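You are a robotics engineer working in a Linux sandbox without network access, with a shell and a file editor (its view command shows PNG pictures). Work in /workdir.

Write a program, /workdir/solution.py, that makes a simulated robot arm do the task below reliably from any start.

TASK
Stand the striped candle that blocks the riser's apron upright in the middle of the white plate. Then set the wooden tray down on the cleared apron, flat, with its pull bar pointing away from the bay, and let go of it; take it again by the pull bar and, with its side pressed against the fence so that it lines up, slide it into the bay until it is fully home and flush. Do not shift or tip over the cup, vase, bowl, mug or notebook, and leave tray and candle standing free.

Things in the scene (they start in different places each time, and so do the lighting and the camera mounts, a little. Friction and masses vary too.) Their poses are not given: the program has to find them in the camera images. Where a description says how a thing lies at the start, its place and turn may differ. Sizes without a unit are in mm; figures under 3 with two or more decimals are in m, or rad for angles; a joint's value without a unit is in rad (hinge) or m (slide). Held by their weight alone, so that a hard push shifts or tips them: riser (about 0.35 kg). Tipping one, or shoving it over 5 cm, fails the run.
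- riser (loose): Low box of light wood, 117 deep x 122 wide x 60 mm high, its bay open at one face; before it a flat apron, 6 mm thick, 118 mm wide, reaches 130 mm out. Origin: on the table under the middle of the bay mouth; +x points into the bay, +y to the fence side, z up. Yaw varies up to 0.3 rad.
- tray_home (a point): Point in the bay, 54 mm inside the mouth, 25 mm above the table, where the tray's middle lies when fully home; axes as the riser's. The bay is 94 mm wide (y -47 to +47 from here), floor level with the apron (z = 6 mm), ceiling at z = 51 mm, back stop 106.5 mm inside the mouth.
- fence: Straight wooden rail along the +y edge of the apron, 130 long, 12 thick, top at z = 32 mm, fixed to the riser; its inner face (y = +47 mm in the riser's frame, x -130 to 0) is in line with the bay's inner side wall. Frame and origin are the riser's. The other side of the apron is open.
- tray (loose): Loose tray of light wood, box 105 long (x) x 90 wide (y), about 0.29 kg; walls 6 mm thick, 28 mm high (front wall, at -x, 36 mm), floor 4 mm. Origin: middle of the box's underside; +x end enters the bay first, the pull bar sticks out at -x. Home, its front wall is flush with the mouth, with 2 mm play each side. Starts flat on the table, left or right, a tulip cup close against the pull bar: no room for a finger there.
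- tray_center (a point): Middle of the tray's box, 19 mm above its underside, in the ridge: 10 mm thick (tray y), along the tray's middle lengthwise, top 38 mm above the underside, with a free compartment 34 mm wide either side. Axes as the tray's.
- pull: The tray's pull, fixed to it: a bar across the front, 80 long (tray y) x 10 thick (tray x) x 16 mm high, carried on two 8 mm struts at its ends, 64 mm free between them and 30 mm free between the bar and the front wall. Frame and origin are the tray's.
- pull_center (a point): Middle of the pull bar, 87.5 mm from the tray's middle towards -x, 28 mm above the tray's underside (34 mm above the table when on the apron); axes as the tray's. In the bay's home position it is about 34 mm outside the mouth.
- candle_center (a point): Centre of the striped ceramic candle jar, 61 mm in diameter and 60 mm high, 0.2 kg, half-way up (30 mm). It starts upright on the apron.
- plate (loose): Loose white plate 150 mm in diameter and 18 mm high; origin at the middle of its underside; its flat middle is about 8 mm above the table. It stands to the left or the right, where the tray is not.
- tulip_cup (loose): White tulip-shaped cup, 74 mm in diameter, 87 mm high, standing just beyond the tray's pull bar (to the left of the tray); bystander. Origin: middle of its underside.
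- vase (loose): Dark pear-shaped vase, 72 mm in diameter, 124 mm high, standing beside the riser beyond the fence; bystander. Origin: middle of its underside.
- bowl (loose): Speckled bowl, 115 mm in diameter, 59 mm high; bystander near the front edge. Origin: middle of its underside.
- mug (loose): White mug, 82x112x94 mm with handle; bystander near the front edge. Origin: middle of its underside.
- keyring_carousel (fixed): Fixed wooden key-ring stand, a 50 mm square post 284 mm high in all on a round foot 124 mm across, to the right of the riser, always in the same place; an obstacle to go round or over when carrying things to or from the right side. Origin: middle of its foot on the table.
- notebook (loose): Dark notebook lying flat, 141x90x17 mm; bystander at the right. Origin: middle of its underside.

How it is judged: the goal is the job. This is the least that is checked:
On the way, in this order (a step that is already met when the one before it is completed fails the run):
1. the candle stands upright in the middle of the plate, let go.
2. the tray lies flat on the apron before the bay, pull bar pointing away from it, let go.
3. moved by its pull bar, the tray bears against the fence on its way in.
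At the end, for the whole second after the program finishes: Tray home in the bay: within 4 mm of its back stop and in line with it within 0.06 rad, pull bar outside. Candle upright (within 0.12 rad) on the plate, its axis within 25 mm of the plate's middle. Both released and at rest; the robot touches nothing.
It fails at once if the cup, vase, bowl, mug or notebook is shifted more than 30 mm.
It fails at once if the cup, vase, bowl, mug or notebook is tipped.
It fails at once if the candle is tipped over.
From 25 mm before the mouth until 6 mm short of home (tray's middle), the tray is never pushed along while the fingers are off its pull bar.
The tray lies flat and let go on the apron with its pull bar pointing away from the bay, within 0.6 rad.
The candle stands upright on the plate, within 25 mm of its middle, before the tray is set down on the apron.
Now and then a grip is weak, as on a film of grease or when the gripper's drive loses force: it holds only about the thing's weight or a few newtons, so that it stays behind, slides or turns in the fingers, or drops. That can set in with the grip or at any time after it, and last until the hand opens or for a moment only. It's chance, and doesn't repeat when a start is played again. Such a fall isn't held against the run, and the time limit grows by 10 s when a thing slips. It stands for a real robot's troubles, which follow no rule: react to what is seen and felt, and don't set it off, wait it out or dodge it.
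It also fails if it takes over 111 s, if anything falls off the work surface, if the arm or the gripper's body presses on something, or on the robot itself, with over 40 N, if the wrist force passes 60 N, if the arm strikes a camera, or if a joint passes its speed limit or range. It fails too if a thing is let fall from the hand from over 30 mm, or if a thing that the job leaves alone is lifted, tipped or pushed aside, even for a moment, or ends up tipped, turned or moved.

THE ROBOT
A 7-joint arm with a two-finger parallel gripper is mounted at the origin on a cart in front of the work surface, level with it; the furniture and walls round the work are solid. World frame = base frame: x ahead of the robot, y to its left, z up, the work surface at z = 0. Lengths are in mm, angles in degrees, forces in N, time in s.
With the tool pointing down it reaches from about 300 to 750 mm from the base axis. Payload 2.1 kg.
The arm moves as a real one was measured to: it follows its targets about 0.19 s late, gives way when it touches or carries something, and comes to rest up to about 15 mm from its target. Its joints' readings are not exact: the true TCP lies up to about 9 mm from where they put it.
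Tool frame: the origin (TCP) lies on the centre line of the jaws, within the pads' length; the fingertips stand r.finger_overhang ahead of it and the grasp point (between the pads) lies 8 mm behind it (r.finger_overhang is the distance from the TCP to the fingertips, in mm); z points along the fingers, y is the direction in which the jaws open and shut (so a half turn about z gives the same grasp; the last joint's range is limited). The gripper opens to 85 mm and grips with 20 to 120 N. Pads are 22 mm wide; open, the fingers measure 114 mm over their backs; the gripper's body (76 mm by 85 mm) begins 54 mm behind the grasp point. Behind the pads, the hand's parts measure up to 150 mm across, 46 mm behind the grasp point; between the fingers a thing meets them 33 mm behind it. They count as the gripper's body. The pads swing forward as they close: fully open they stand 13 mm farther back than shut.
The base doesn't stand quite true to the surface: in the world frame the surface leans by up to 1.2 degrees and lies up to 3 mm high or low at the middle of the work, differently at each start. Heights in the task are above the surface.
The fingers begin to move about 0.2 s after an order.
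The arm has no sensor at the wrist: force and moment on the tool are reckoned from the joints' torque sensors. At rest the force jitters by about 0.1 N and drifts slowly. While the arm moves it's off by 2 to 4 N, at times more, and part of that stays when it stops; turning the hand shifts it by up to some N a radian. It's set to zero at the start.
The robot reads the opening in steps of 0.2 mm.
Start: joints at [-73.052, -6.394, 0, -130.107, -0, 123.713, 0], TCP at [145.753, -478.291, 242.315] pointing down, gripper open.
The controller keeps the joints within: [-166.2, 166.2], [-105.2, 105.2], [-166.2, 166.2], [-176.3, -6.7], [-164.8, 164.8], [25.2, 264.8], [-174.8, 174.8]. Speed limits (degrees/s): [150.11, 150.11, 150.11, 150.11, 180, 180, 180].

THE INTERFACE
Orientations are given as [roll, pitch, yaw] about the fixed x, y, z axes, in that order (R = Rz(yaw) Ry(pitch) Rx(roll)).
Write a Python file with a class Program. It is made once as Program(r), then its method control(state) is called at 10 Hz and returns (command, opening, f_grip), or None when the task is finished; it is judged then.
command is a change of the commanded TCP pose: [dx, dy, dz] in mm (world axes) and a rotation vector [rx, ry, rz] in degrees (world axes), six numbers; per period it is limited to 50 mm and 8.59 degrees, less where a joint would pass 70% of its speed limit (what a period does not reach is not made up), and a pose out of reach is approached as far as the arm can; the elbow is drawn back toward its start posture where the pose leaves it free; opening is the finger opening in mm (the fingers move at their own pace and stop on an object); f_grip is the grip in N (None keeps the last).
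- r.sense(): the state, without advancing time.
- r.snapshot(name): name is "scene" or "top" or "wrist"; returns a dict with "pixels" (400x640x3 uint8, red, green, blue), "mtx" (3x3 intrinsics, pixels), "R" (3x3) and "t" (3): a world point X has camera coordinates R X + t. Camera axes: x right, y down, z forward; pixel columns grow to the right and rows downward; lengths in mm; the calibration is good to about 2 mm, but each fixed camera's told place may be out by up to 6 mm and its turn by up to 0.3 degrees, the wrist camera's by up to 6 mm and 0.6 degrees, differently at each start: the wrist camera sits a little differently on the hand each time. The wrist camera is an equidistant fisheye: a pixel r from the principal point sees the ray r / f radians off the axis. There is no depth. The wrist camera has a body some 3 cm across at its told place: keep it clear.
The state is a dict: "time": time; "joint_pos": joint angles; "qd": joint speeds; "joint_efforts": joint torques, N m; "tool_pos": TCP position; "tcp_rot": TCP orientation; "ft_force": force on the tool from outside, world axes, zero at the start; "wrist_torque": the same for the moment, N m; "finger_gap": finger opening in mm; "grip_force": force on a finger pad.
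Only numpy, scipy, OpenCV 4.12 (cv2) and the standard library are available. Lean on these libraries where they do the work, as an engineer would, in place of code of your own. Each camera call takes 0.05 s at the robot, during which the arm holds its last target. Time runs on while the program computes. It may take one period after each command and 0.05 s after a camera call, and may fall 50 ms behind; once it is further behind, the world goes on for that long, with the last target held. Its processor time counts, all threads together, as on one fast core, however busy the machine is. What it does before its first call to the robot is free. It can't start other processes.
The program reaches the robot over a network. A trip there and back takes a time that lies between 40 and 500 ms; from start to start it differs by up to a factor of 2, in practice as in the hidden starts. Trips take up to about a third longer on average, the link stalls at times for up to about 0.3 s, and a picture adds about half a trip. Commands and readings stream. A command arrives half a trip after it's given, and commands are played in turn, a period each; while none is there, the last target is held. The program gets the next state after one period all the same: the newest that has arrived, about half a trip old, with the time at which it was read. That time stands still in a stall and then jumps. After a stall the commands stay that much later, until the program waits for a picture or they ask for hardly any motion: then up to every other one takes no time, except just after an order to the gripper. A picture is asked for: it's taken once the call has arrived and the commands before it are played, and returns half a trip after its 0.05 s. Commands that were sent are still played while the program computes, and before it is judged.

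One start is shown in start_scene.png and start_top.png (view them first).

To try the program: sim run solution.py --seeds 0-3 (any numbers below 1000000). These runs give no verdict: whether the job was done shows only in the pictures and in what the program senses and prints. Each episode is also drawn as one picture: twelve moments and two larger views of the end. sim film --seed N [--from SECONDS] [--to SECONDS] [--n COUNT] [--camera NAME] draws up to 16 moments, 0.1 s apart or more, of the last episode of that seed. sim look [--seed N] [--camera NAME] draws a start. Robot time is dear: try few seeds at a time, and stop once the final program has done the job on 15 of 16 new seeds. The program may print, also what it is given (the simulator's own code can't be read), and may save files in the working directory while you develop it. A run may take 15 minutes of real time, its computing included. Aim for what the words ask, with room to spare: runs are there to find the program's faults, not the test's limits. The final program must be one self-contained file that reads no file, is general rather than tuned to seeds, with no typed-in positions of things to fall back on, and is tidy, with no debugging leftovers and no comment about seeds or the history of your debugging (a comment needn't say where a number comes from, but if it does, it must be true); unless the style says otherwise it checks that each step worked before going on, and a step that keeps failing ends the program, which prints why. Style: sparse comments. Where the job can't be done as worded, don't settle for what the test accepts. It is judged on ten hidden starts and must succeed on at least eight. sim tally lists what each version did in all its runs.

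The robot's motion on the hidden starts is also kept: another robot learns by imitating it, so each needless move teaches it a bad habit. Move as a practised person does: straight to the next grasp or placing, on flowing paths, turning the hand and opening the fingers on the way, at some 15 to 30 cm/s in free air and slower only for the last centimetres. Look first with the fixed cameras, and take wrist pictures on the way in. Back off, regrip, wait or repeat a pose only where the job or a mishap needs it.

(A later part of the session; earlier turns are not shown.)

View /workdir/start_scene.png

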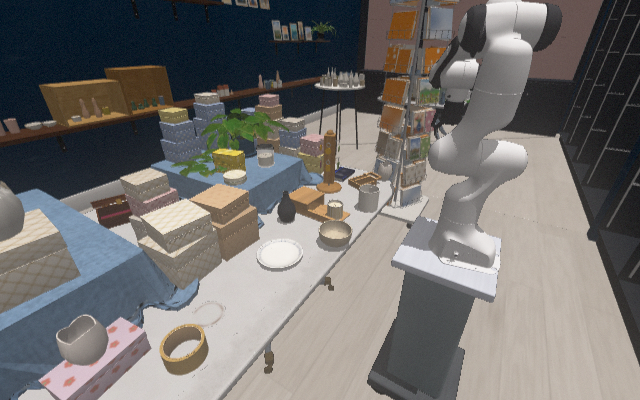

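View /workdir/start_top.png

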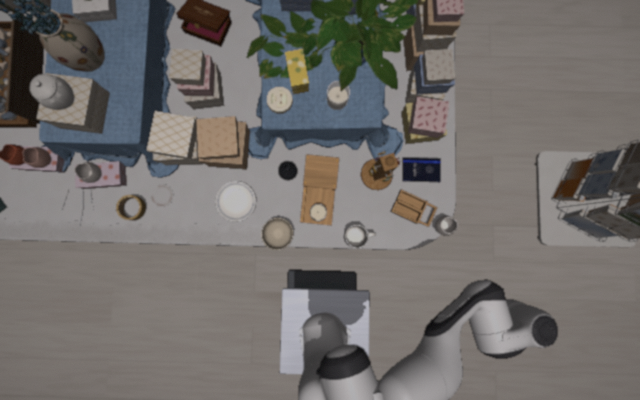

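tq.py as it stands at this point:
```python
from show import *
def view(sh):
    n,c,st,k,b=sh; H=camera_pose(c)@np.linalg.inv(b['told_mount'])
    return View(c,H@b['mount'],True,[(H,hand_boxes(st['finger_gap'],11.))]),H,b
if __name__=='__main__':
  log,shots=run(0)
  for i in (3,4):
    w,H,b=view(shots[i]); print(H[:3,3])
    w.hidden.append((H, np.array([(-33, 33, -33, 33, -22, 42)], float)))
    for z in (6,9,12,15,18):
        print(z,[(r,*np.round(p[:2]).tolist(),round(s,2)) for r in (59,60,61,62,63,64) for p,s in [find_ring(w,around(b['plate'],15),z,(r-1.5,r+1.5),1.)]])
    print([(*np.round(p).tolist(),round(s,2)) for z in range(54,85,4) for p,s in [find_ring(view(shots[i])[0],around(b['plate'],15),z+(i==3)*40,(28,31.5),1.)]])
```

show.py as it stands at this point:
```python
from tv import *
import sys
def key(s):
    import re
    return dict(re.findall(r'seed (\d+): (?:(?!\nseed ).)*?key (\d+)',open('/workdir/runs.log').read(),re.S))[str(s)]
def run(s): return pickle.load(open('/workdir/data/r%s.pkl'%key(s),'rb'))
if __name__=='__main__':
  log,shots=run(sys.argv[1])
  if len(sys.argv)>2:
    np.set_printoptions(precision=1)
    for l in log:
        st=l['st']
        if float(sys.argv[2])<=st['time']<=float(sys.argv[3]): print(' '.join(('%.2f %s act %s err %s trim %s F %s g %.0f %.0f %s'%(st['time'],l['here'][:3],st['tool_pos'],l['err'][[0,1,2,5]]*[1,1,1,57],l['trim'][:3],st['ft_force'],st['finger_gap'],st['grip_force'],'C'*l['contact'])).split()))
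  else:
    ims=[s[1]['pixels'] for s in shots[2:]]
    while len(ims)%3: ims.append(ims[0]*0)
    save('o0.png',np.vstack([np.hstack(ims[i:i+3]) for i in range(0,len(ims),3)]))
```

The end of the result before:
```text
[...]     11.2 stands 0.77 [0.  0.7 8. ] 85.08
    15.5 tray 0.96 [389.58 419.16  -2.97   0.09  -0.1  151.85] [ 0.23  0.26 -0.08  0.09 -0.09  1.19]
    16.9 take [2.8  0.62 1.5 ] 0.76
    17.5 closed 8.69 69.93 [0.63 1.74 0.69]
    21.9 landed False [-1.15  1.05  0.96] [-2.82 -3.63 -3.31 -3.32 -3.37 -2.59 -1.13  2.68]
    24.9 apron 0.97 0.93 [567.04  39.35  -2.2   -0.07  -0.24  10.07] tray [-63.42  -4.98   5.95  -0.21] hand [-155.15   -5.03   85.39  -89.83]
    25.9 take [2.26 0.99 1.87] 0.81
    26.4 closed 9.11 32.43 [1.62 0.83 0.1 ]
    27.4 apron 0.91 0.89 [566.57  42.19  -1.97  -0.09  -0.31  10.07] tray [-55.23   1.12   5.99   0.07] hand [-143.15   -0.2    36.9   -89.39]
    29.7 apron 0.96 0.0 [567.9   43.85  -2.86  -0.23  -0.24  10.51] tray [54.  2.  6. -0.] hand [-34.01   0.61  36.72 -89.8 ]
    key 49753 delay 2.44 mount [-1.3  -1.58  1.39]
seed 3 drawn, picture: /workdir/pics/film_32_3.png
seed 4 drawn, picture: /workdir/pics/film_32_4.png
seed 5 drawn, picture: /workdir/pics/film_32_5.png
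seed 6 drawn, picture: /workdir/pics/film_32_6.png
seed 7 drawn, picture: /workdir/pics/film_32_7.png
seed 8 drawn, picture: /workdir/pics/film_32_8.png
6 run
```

```bash
cd /workdir; cat > tf.py <<'E'
from tq import *
def inner(S,T,w):
    return apply(T,S.edges[::2,0][S.edges[::2,0][:,2]>30])
ims=[]
for s in sys.argv[1:]:
    log,shots=run(s); row=[]
    for i in (6,7,len(shots)-1):
        w,H,b=view(shots[i]); b=shots[min(i+1,len(shots)-1)][4]; im=big(w,3)
        draw(im,w,RISER_SHAPE.outline(w,b['riser'],[(b['tray'],TRAY)])[0],k=3)
        if i<8: draw(im,w,TRAY_SHAPE.outline(w,b['tray'],[(b['riser'],RISER)])[0],(0,255,0),k=3)
        row.append(im[360:880,900:1700] if i<8 else im[370:890,850:1250])
    ims.append(np.hstack(row))
save('o0.png',np.vstack(ims))
E
python3 tf.py 3 4 5 7; sim tally | tail -3; python3 show.py 4 25 30
```

View /workdir/o0.png

```text
version 5, dev.py: 4 runs, on seeds 1-4; peak wrist force 10 N, highest fall 0 mm, largest shift of a thing to be left alone 0 mm
version 6, dev.py: 6 runs, on seeds 3-8; peak wrist force 11 N, highest fall 0 mm, largest shift of a thing to be left alone 0 mm
The program as it stands hasn't run.
25.04 [408. -42.8 38.2] act [406.7 -43.4 38.4] err [ 1.3 0.1 -0.2 -0.4] trim [ 1.2 0.7 -1.1] F [-0.7 0.3 1.1] g 9 22 C
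25.13 [408.4 -40.8 38.2] act [407. -43.3 38.4] err [ 1. -0. -0.3 -0.6] trim [ 1.2 0.7 -1.1] F [0.4 1. 1.1] g 9 33 C
25.23 [409. -37.7 38.2] act [407. -43.3 38.4] err [ 0.9 -0. -0.3 -0.6] trim [ 1.3 0.7 -1.1] F [0.1 0.9 1.1] g 9 33 C
25.32 [409.8 -34.4 38.2] act [407. -43.3 38.4] err [ 0.9 -0. -0.3 -0.6] trim [ 1.4 0.7 -1.1] F [-0.3 0.5 1. ] g 9 33 C
25.43 [411.4 -31.7 38.1] act [407.6 -42.1 38.4] err [ 0.5 -0.7 -0.2 -0.5] trim [ 1.4 0.6 -1.1] F [ 0.2 -0.4 0.9] g 9 33 C
25.52 [413.9 -30.2 38.1] act [408.6 -39.1 38.4] err [-0.2 -1.8 -0.2 -0.5] trim [ 1.3 0.5 -1.1] F [ 0.5 -0.9 -0.1] g 9 33 C
25.64 [415.8 -29.8 38.1] act [410.4 -34.1 38.3] err [-1.4 -3.7 -0.2 -0.5] trim [ 1.2 0.5 -1.1] F [0.8 0.4 0.4] g 9 33 C
25.73 [416.4 -29.7 38.1] act [411.6 -31. 38.3] err [-1.8 -3.5 -0.2 -0.3] trim [ 1.1 0.5 -1.1] F [ 0.1 -0.9 1. ] g 9 33 C
25.83 [417. -29.6 38.1] act [413.2 -29.5 38.3] err [-0. -0.7 -0.1 0. ] trim [ 1.1 0.5 -1.1] F [ 0.1 -1. 1.4] g 9 33 C
26.28 [420. -29.1 38.1] act [416.4 -29. 38.3] err [-0. -0.7 -0.1 0. ] trim [ 1.1 0.5 -1.1] F [-0.2 0.6 1. ] g 9 33 C
26.36 [425.8 -28.2 38.1] act [416.4 -29. 38.3] err [-0. -0.7 -0.1 0. ] trim [ 1.1 0.4 -1.1] F [-0.3 0.6 1. ] g 9 33 C
26.46 [433.1 -27. 38.1] act [416.5 -29. 38.3] err [-0.1 -0.7 -0.1 0. ] trim [ 1.1 0.4 -1.1] F [-1. 0.4 0.8] g 9 33 C
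26.57 [440.6 -25.8 38.1] act [418.6 -28.9 38.2] err [-1.6 -0.7 -0.1 0.1] trim [ 0.9 0.3 -1.1] F [-1.2 -0.7 1. ] g 9 33 C
26.68 [448.1 -24.6 38.1] act [424.7 -28.1 38.1] err [-4.9 -1.1 -0. 0.1] trim [ 0.8 0.3 -1.1] F [-2.5 -0. 1.1] g 9 33 C
26.75 [455.6 -23.4 38.1] act [428.9 -27.5 38.1] err [-3.4 -0.8 0. 0.1] trim [ 0.8 0.3 -1.1] F [-1.5 -0.4 0.8] g 9 33 C
26.87 [463.1 -22.2 38.1] act [437.2 -26.2 38. ] err [-4.5 -0.9 0.2 0.1] trim [ 0.9 0.3 -1.1] F [-1.4 -0.5 0.2] g 9 33 C
26.98 [470.6 -21. 38.1] act [445.2 -24.7 37.8] err [-5. -1.2 0.3 0.1] trim [ 0.9 0.3 -1.1] F [-1.4 -1.3 0.7] g 9 33 C
27.07 [478.1 -19.8 38.1] act [452. -23.4 37.8] err [-4.3 -1.3 0.4 0.1] trim [ 0.9 0.3 -1.1] F [-1.1 -0.1 0.7] g 9 33 C
27.19 [485.5 -18.6 38.1] act [461.2 -21.6 37.6] err [-6. -1.9 0.5 0.1] trim [ 0.9 0.3 -1.1] F [-0.5 -0.5 0.7] g 9 33 C
27.29 [493. -17.4 38.1] act [468.6 -20.2 37.5] err [-6. -2.1 0.6 0.1] trim [ 0.9 0.2 -1.1] F [-0.8 -0.1 0.4] g 9 33 C
27.35 [500.5 -16.2 38. ] act [473. -19.4 37.5] err [-2.8 -1.7 0.6 0.1] trim [ 0.9 0.2 -1.1] F [-0.3 -0. 0.9] g 9 33 C
27.48 [508. -15. 38.] act [482.9 -17.6 37.3] err [-5.3 -2.3 0.8 0.1] trim [ 0.9 0.1 -1. ] F [-1.4 -1.3 -1.3] g 9 33 C
27.56 [515. -13.9 38. ] act [488.5 -16.6 37.2] err [-3.4 -2.1 0.8 0.1] trim [ 0.9 0. -1. ] F [-0.8 -1.1 0.1] g 9 33 C
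27.69 [520.1 -13.1 38. ] act [498.5 -15. 37.1] err [-5.8 -2.5 1. 0. ] trim [ 0.9 -0. -1. ] F [-0.2 -1.4 -0.3] g 9 33 C
27.77 [523.1 -12.6 38. ] act [504.6 -14.1 37. ] err [-4.5 -2.2 1. -0. ] trim [ 0.9 -0.1 -0.9] F [-1.4 -0.6 -1. ] g 9 33 C
27.86 [525.2 -12.3 38. ] act [510.6 -13.2 36.9] err [-3.1 -1.9 1.1 -0. ] trim [ 0.9 -0.2 -0.9] F [-0.2 -0.8 0.1] g 9 33 C
27.98 [527.1 -12. 38. ] act [517.7 -12.2 36.8] err [-3.1 -1.8 1.2 -0.1] trim [ 0.9 -0.2 -0.8] F [-0.8 -1. -0.9] g 9 33 C
28.06 [528.1 -11.8 38. ] act [521. -11.8 36.8] err [-1.1 -1.3 1.2 -0.1] trim [ 0.9 -0.3 -0.7] F [-0.6 -0.6 -1.4] g 9 33 C
28.18 [528.4 -11.8 38. ] act [523.5 -11.6 36.8] err [-0.6 -1.1 1.3 -0.1] trim [ 0.9 -0.4 -0.6] F [-0.8 -0.4 -1.7] g 9 33 C
28.29 [528.6 -11.5 38. ] act [525.3 -11.4 36.8] err [ 1.4 -0.4 1.3 -0. ] trim [ 0.9 -0.4 -0.6] F [-0.1 -0.3 -1.8] g 9 33 C
28.71 [529.4 -10.7 37.7] act [527. -11.3 36.7] err [ 1.4 -0.4 1.3 -0. ] trim [ 0.9 -0.4 -0.6] F [ 0.2 -0.7 -1.2] g 9 33 C
28.81 [530.5 -9.6 37.4] act [527. -11.3 36.7] err [ 1.4 -0.4 1.3 -0. ] trim [ 1.1 -0.4 -0.4] F [ 0.2 -0.7 -1.1] g 9 33 C
28.89 [531.2 -8.8 37.2] act [527.1 -11.3 36.7] err [ 1.3 -0.4 1.3 -0. ] trim [ 1.3 -0.4 -0.2] F [-0.4 -1. -0.7] g 9 33 C
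29.01 [531.4 -8.6 37.2] act [527.7 -11.1 36.7] err [ 0.9 -0.4 1.2 -0. ] trim [ 1.3 -0.4 -0.1] F [-0.5 -0.7 -0.2] g 9 33 C
29.11 [531.4 -8.6 37.2] act [528.6 -11. 36.7] err [1.4 0.9 0.5 0. ] trim [ 1.3 -0.4 -0.1] F [-0.1 0.1 -0.5] g 9 33 C
29.52 [531.4 -8.6 37.2] act [530.1 -9.5 36.7] err [1.4 0.9 0.4 0. ] trim [ 1.3 -0.4 -0.1] F [-0.4 -0.6 -1.9] g 9 33 C
29.62 [531.4 -8.6 37.2] act [530.1 -9.5 36.7] err [1.3 0.9 0.4 0. ] trim [ 1.5 -0.3 -0.1] F [-0.5 -0.6 -1.9] g 9 33 C
29.72 [531.4 -8.6 37.7] act [530.1 -9.5 36.7] err [1.4 0.9 0.5 0. ] trim [ 1.7 -0.2 -0. ] F [-0.4 -0.4 -1.9] g 9 33
29.82 [531.4 -8.6 40.5] act [530.2 -9.4 36.8] err [1.2 0.8 0.4 0. ] trim [ 1.8 -0.1 -0. ] F [ 0. 0.5 -1. ] g 14 0
29.90 [531.4 -8.6 47. ] act [531.3 -9. 37.4] err [ 0.1 0.4 -0.3 -0. ] trim [ 1.7 -0.2 -0. ] F [ 0.3 -0.3 -0.3] g 22 0
29.97 [531.4 -8.6 57.9] act [532.2 -8.6 38. ] err [-0.8 0.1 -0.8 -0. ] trim [ 1.6 -0.2 -0.2] F [ 0.4 -0.1 -0.7] g 22 0
```

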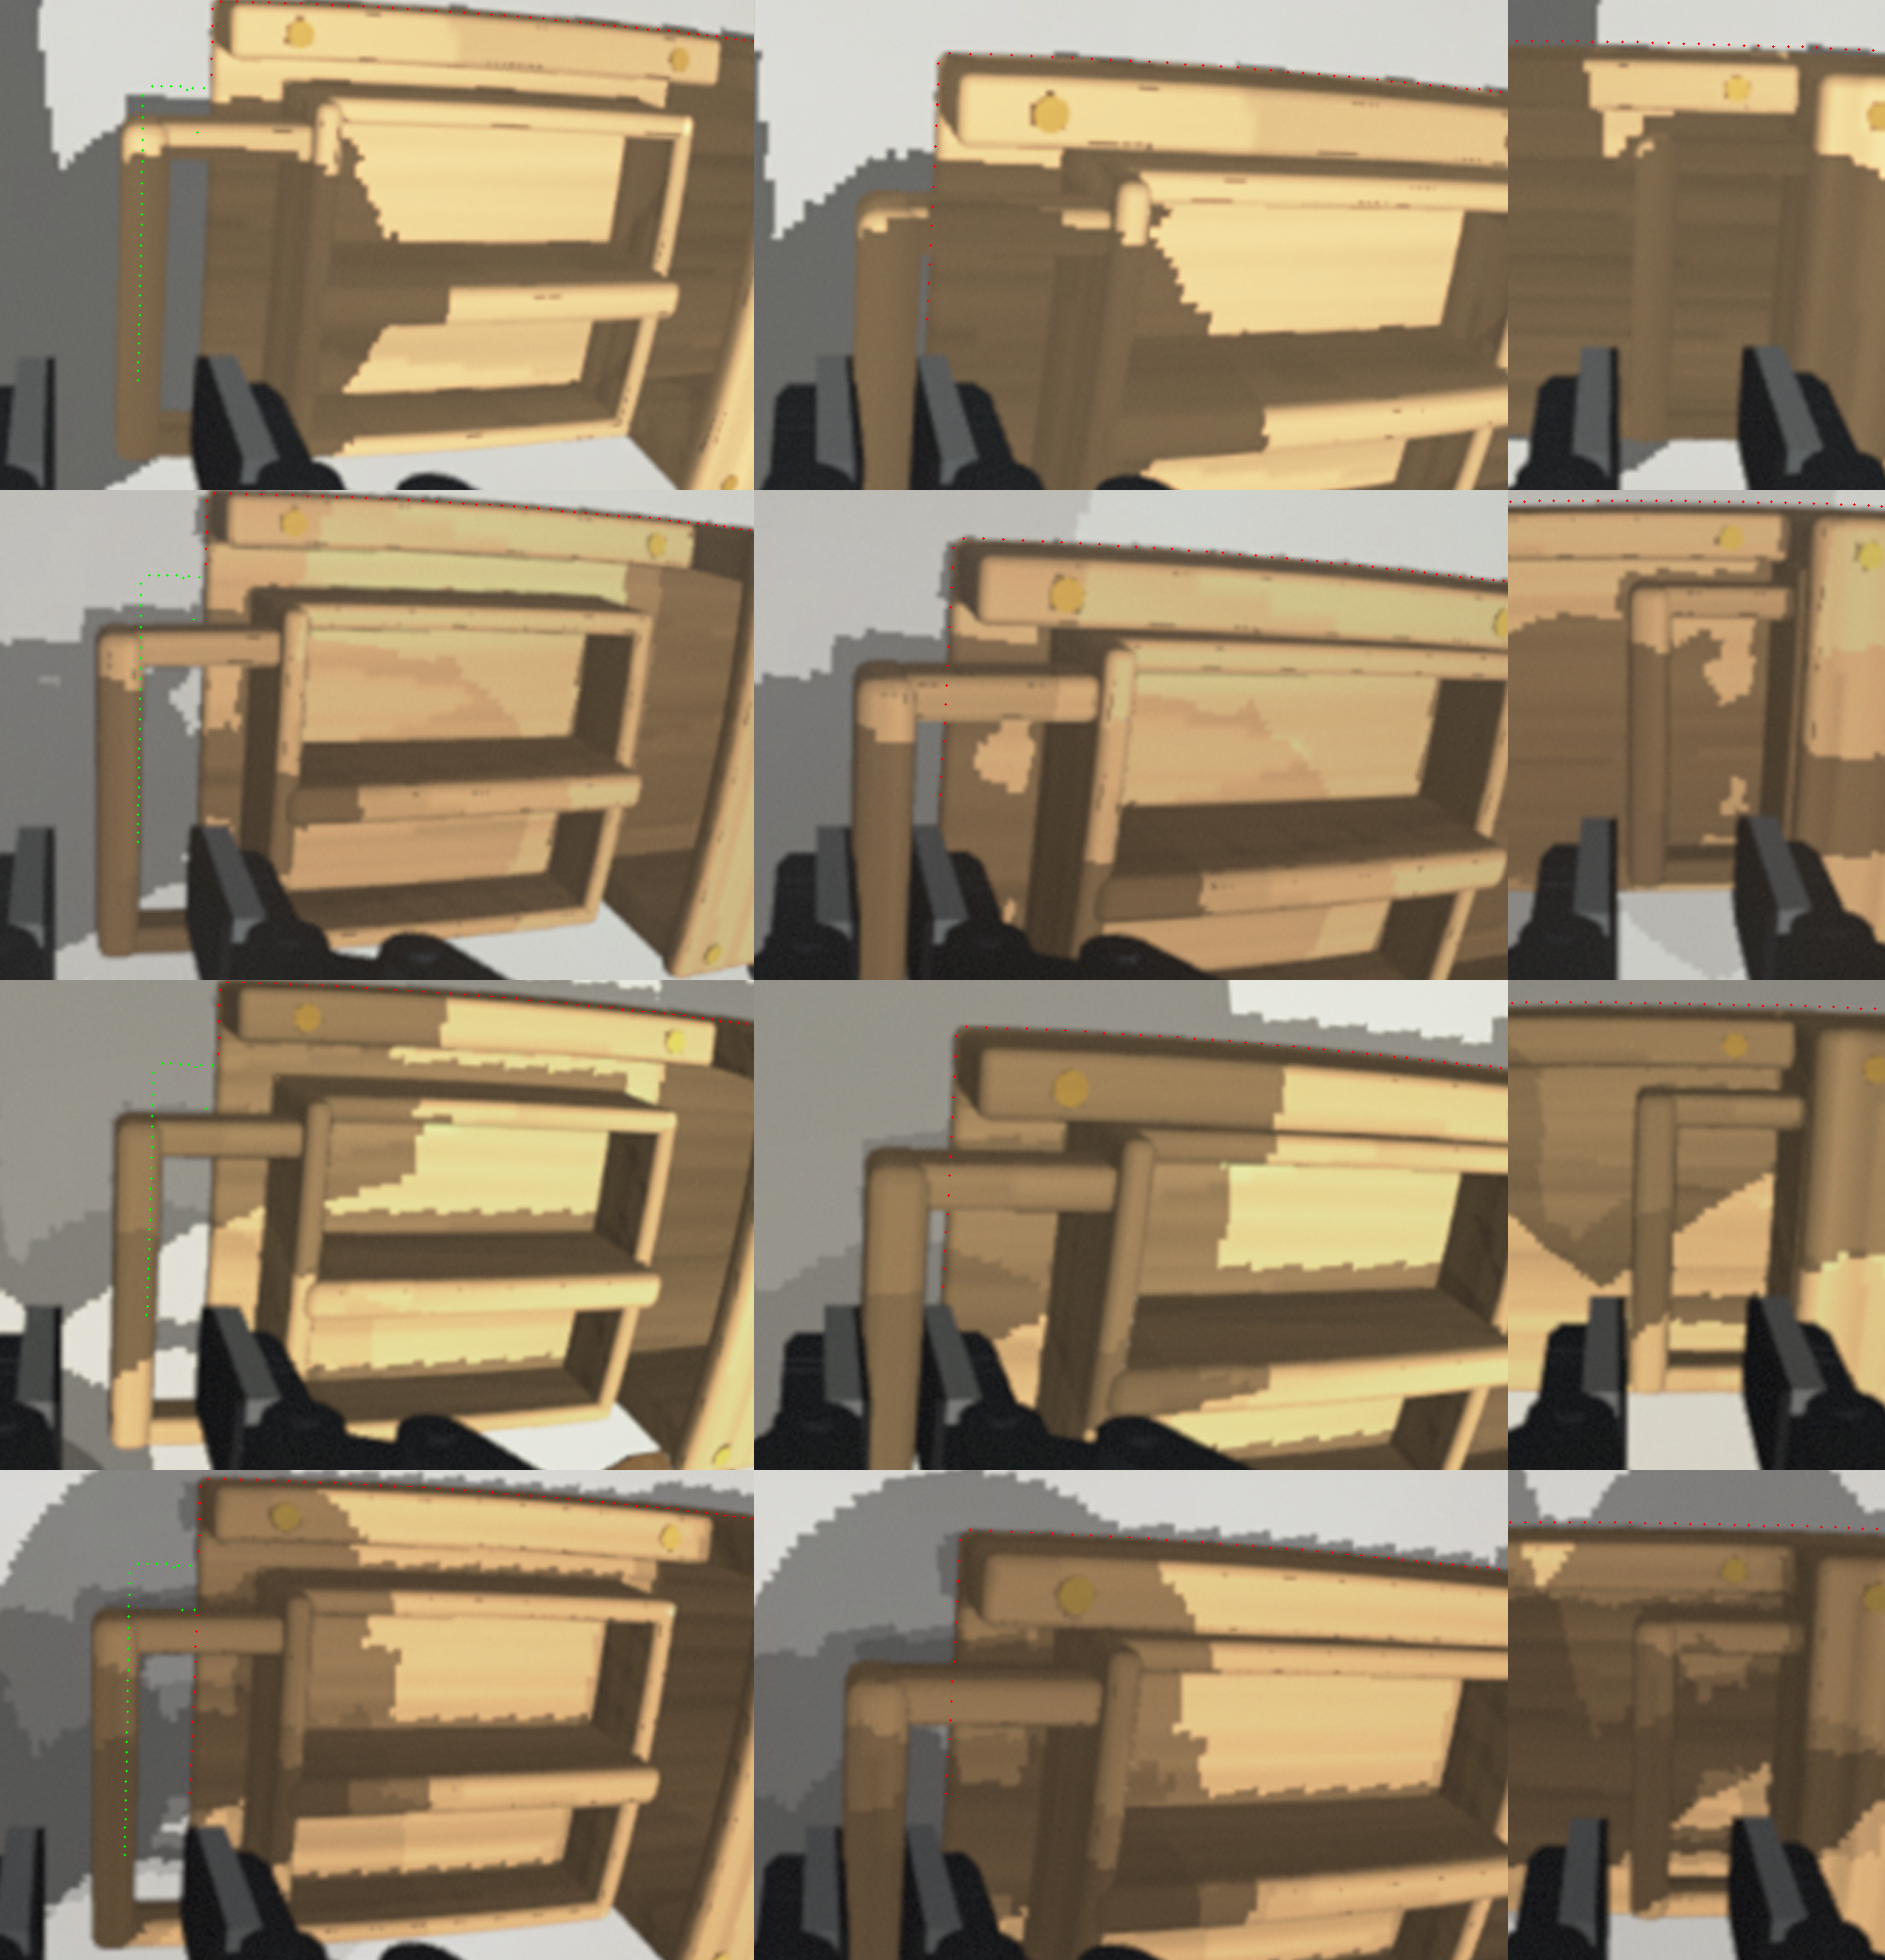

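```bash
cd /workdir; cat > tc1.py <<'E'
from tq import *
ims=[];ch=[]
for s in (5,6,7,8):
    log,shots=run(s)
    for i in (2,4):
        w,H,b=view(shots[i]); p=w.rgb[140:360,210:450]; ims.append(p)
        c=cv2.GaussianBlur(w.rgb,(0,0),.8)[140:360,210:450]; c=np.log((c[...,0]+c[...,1]+20)/(2*c[...,2]+20)); ch.append(np.repeat(np.clip(60+c[...,None]*500,0,255),3,2))
save('o0.png',cv2.resize(np.vstack([np.hstack(ims[i:i+2]+ch[i:i+2]) for i in range(0,8,2)]).astype('u1'),None,fx=1.8,fy=1.8))
E
python3 tc1.py
```

View /workdir/o0.png

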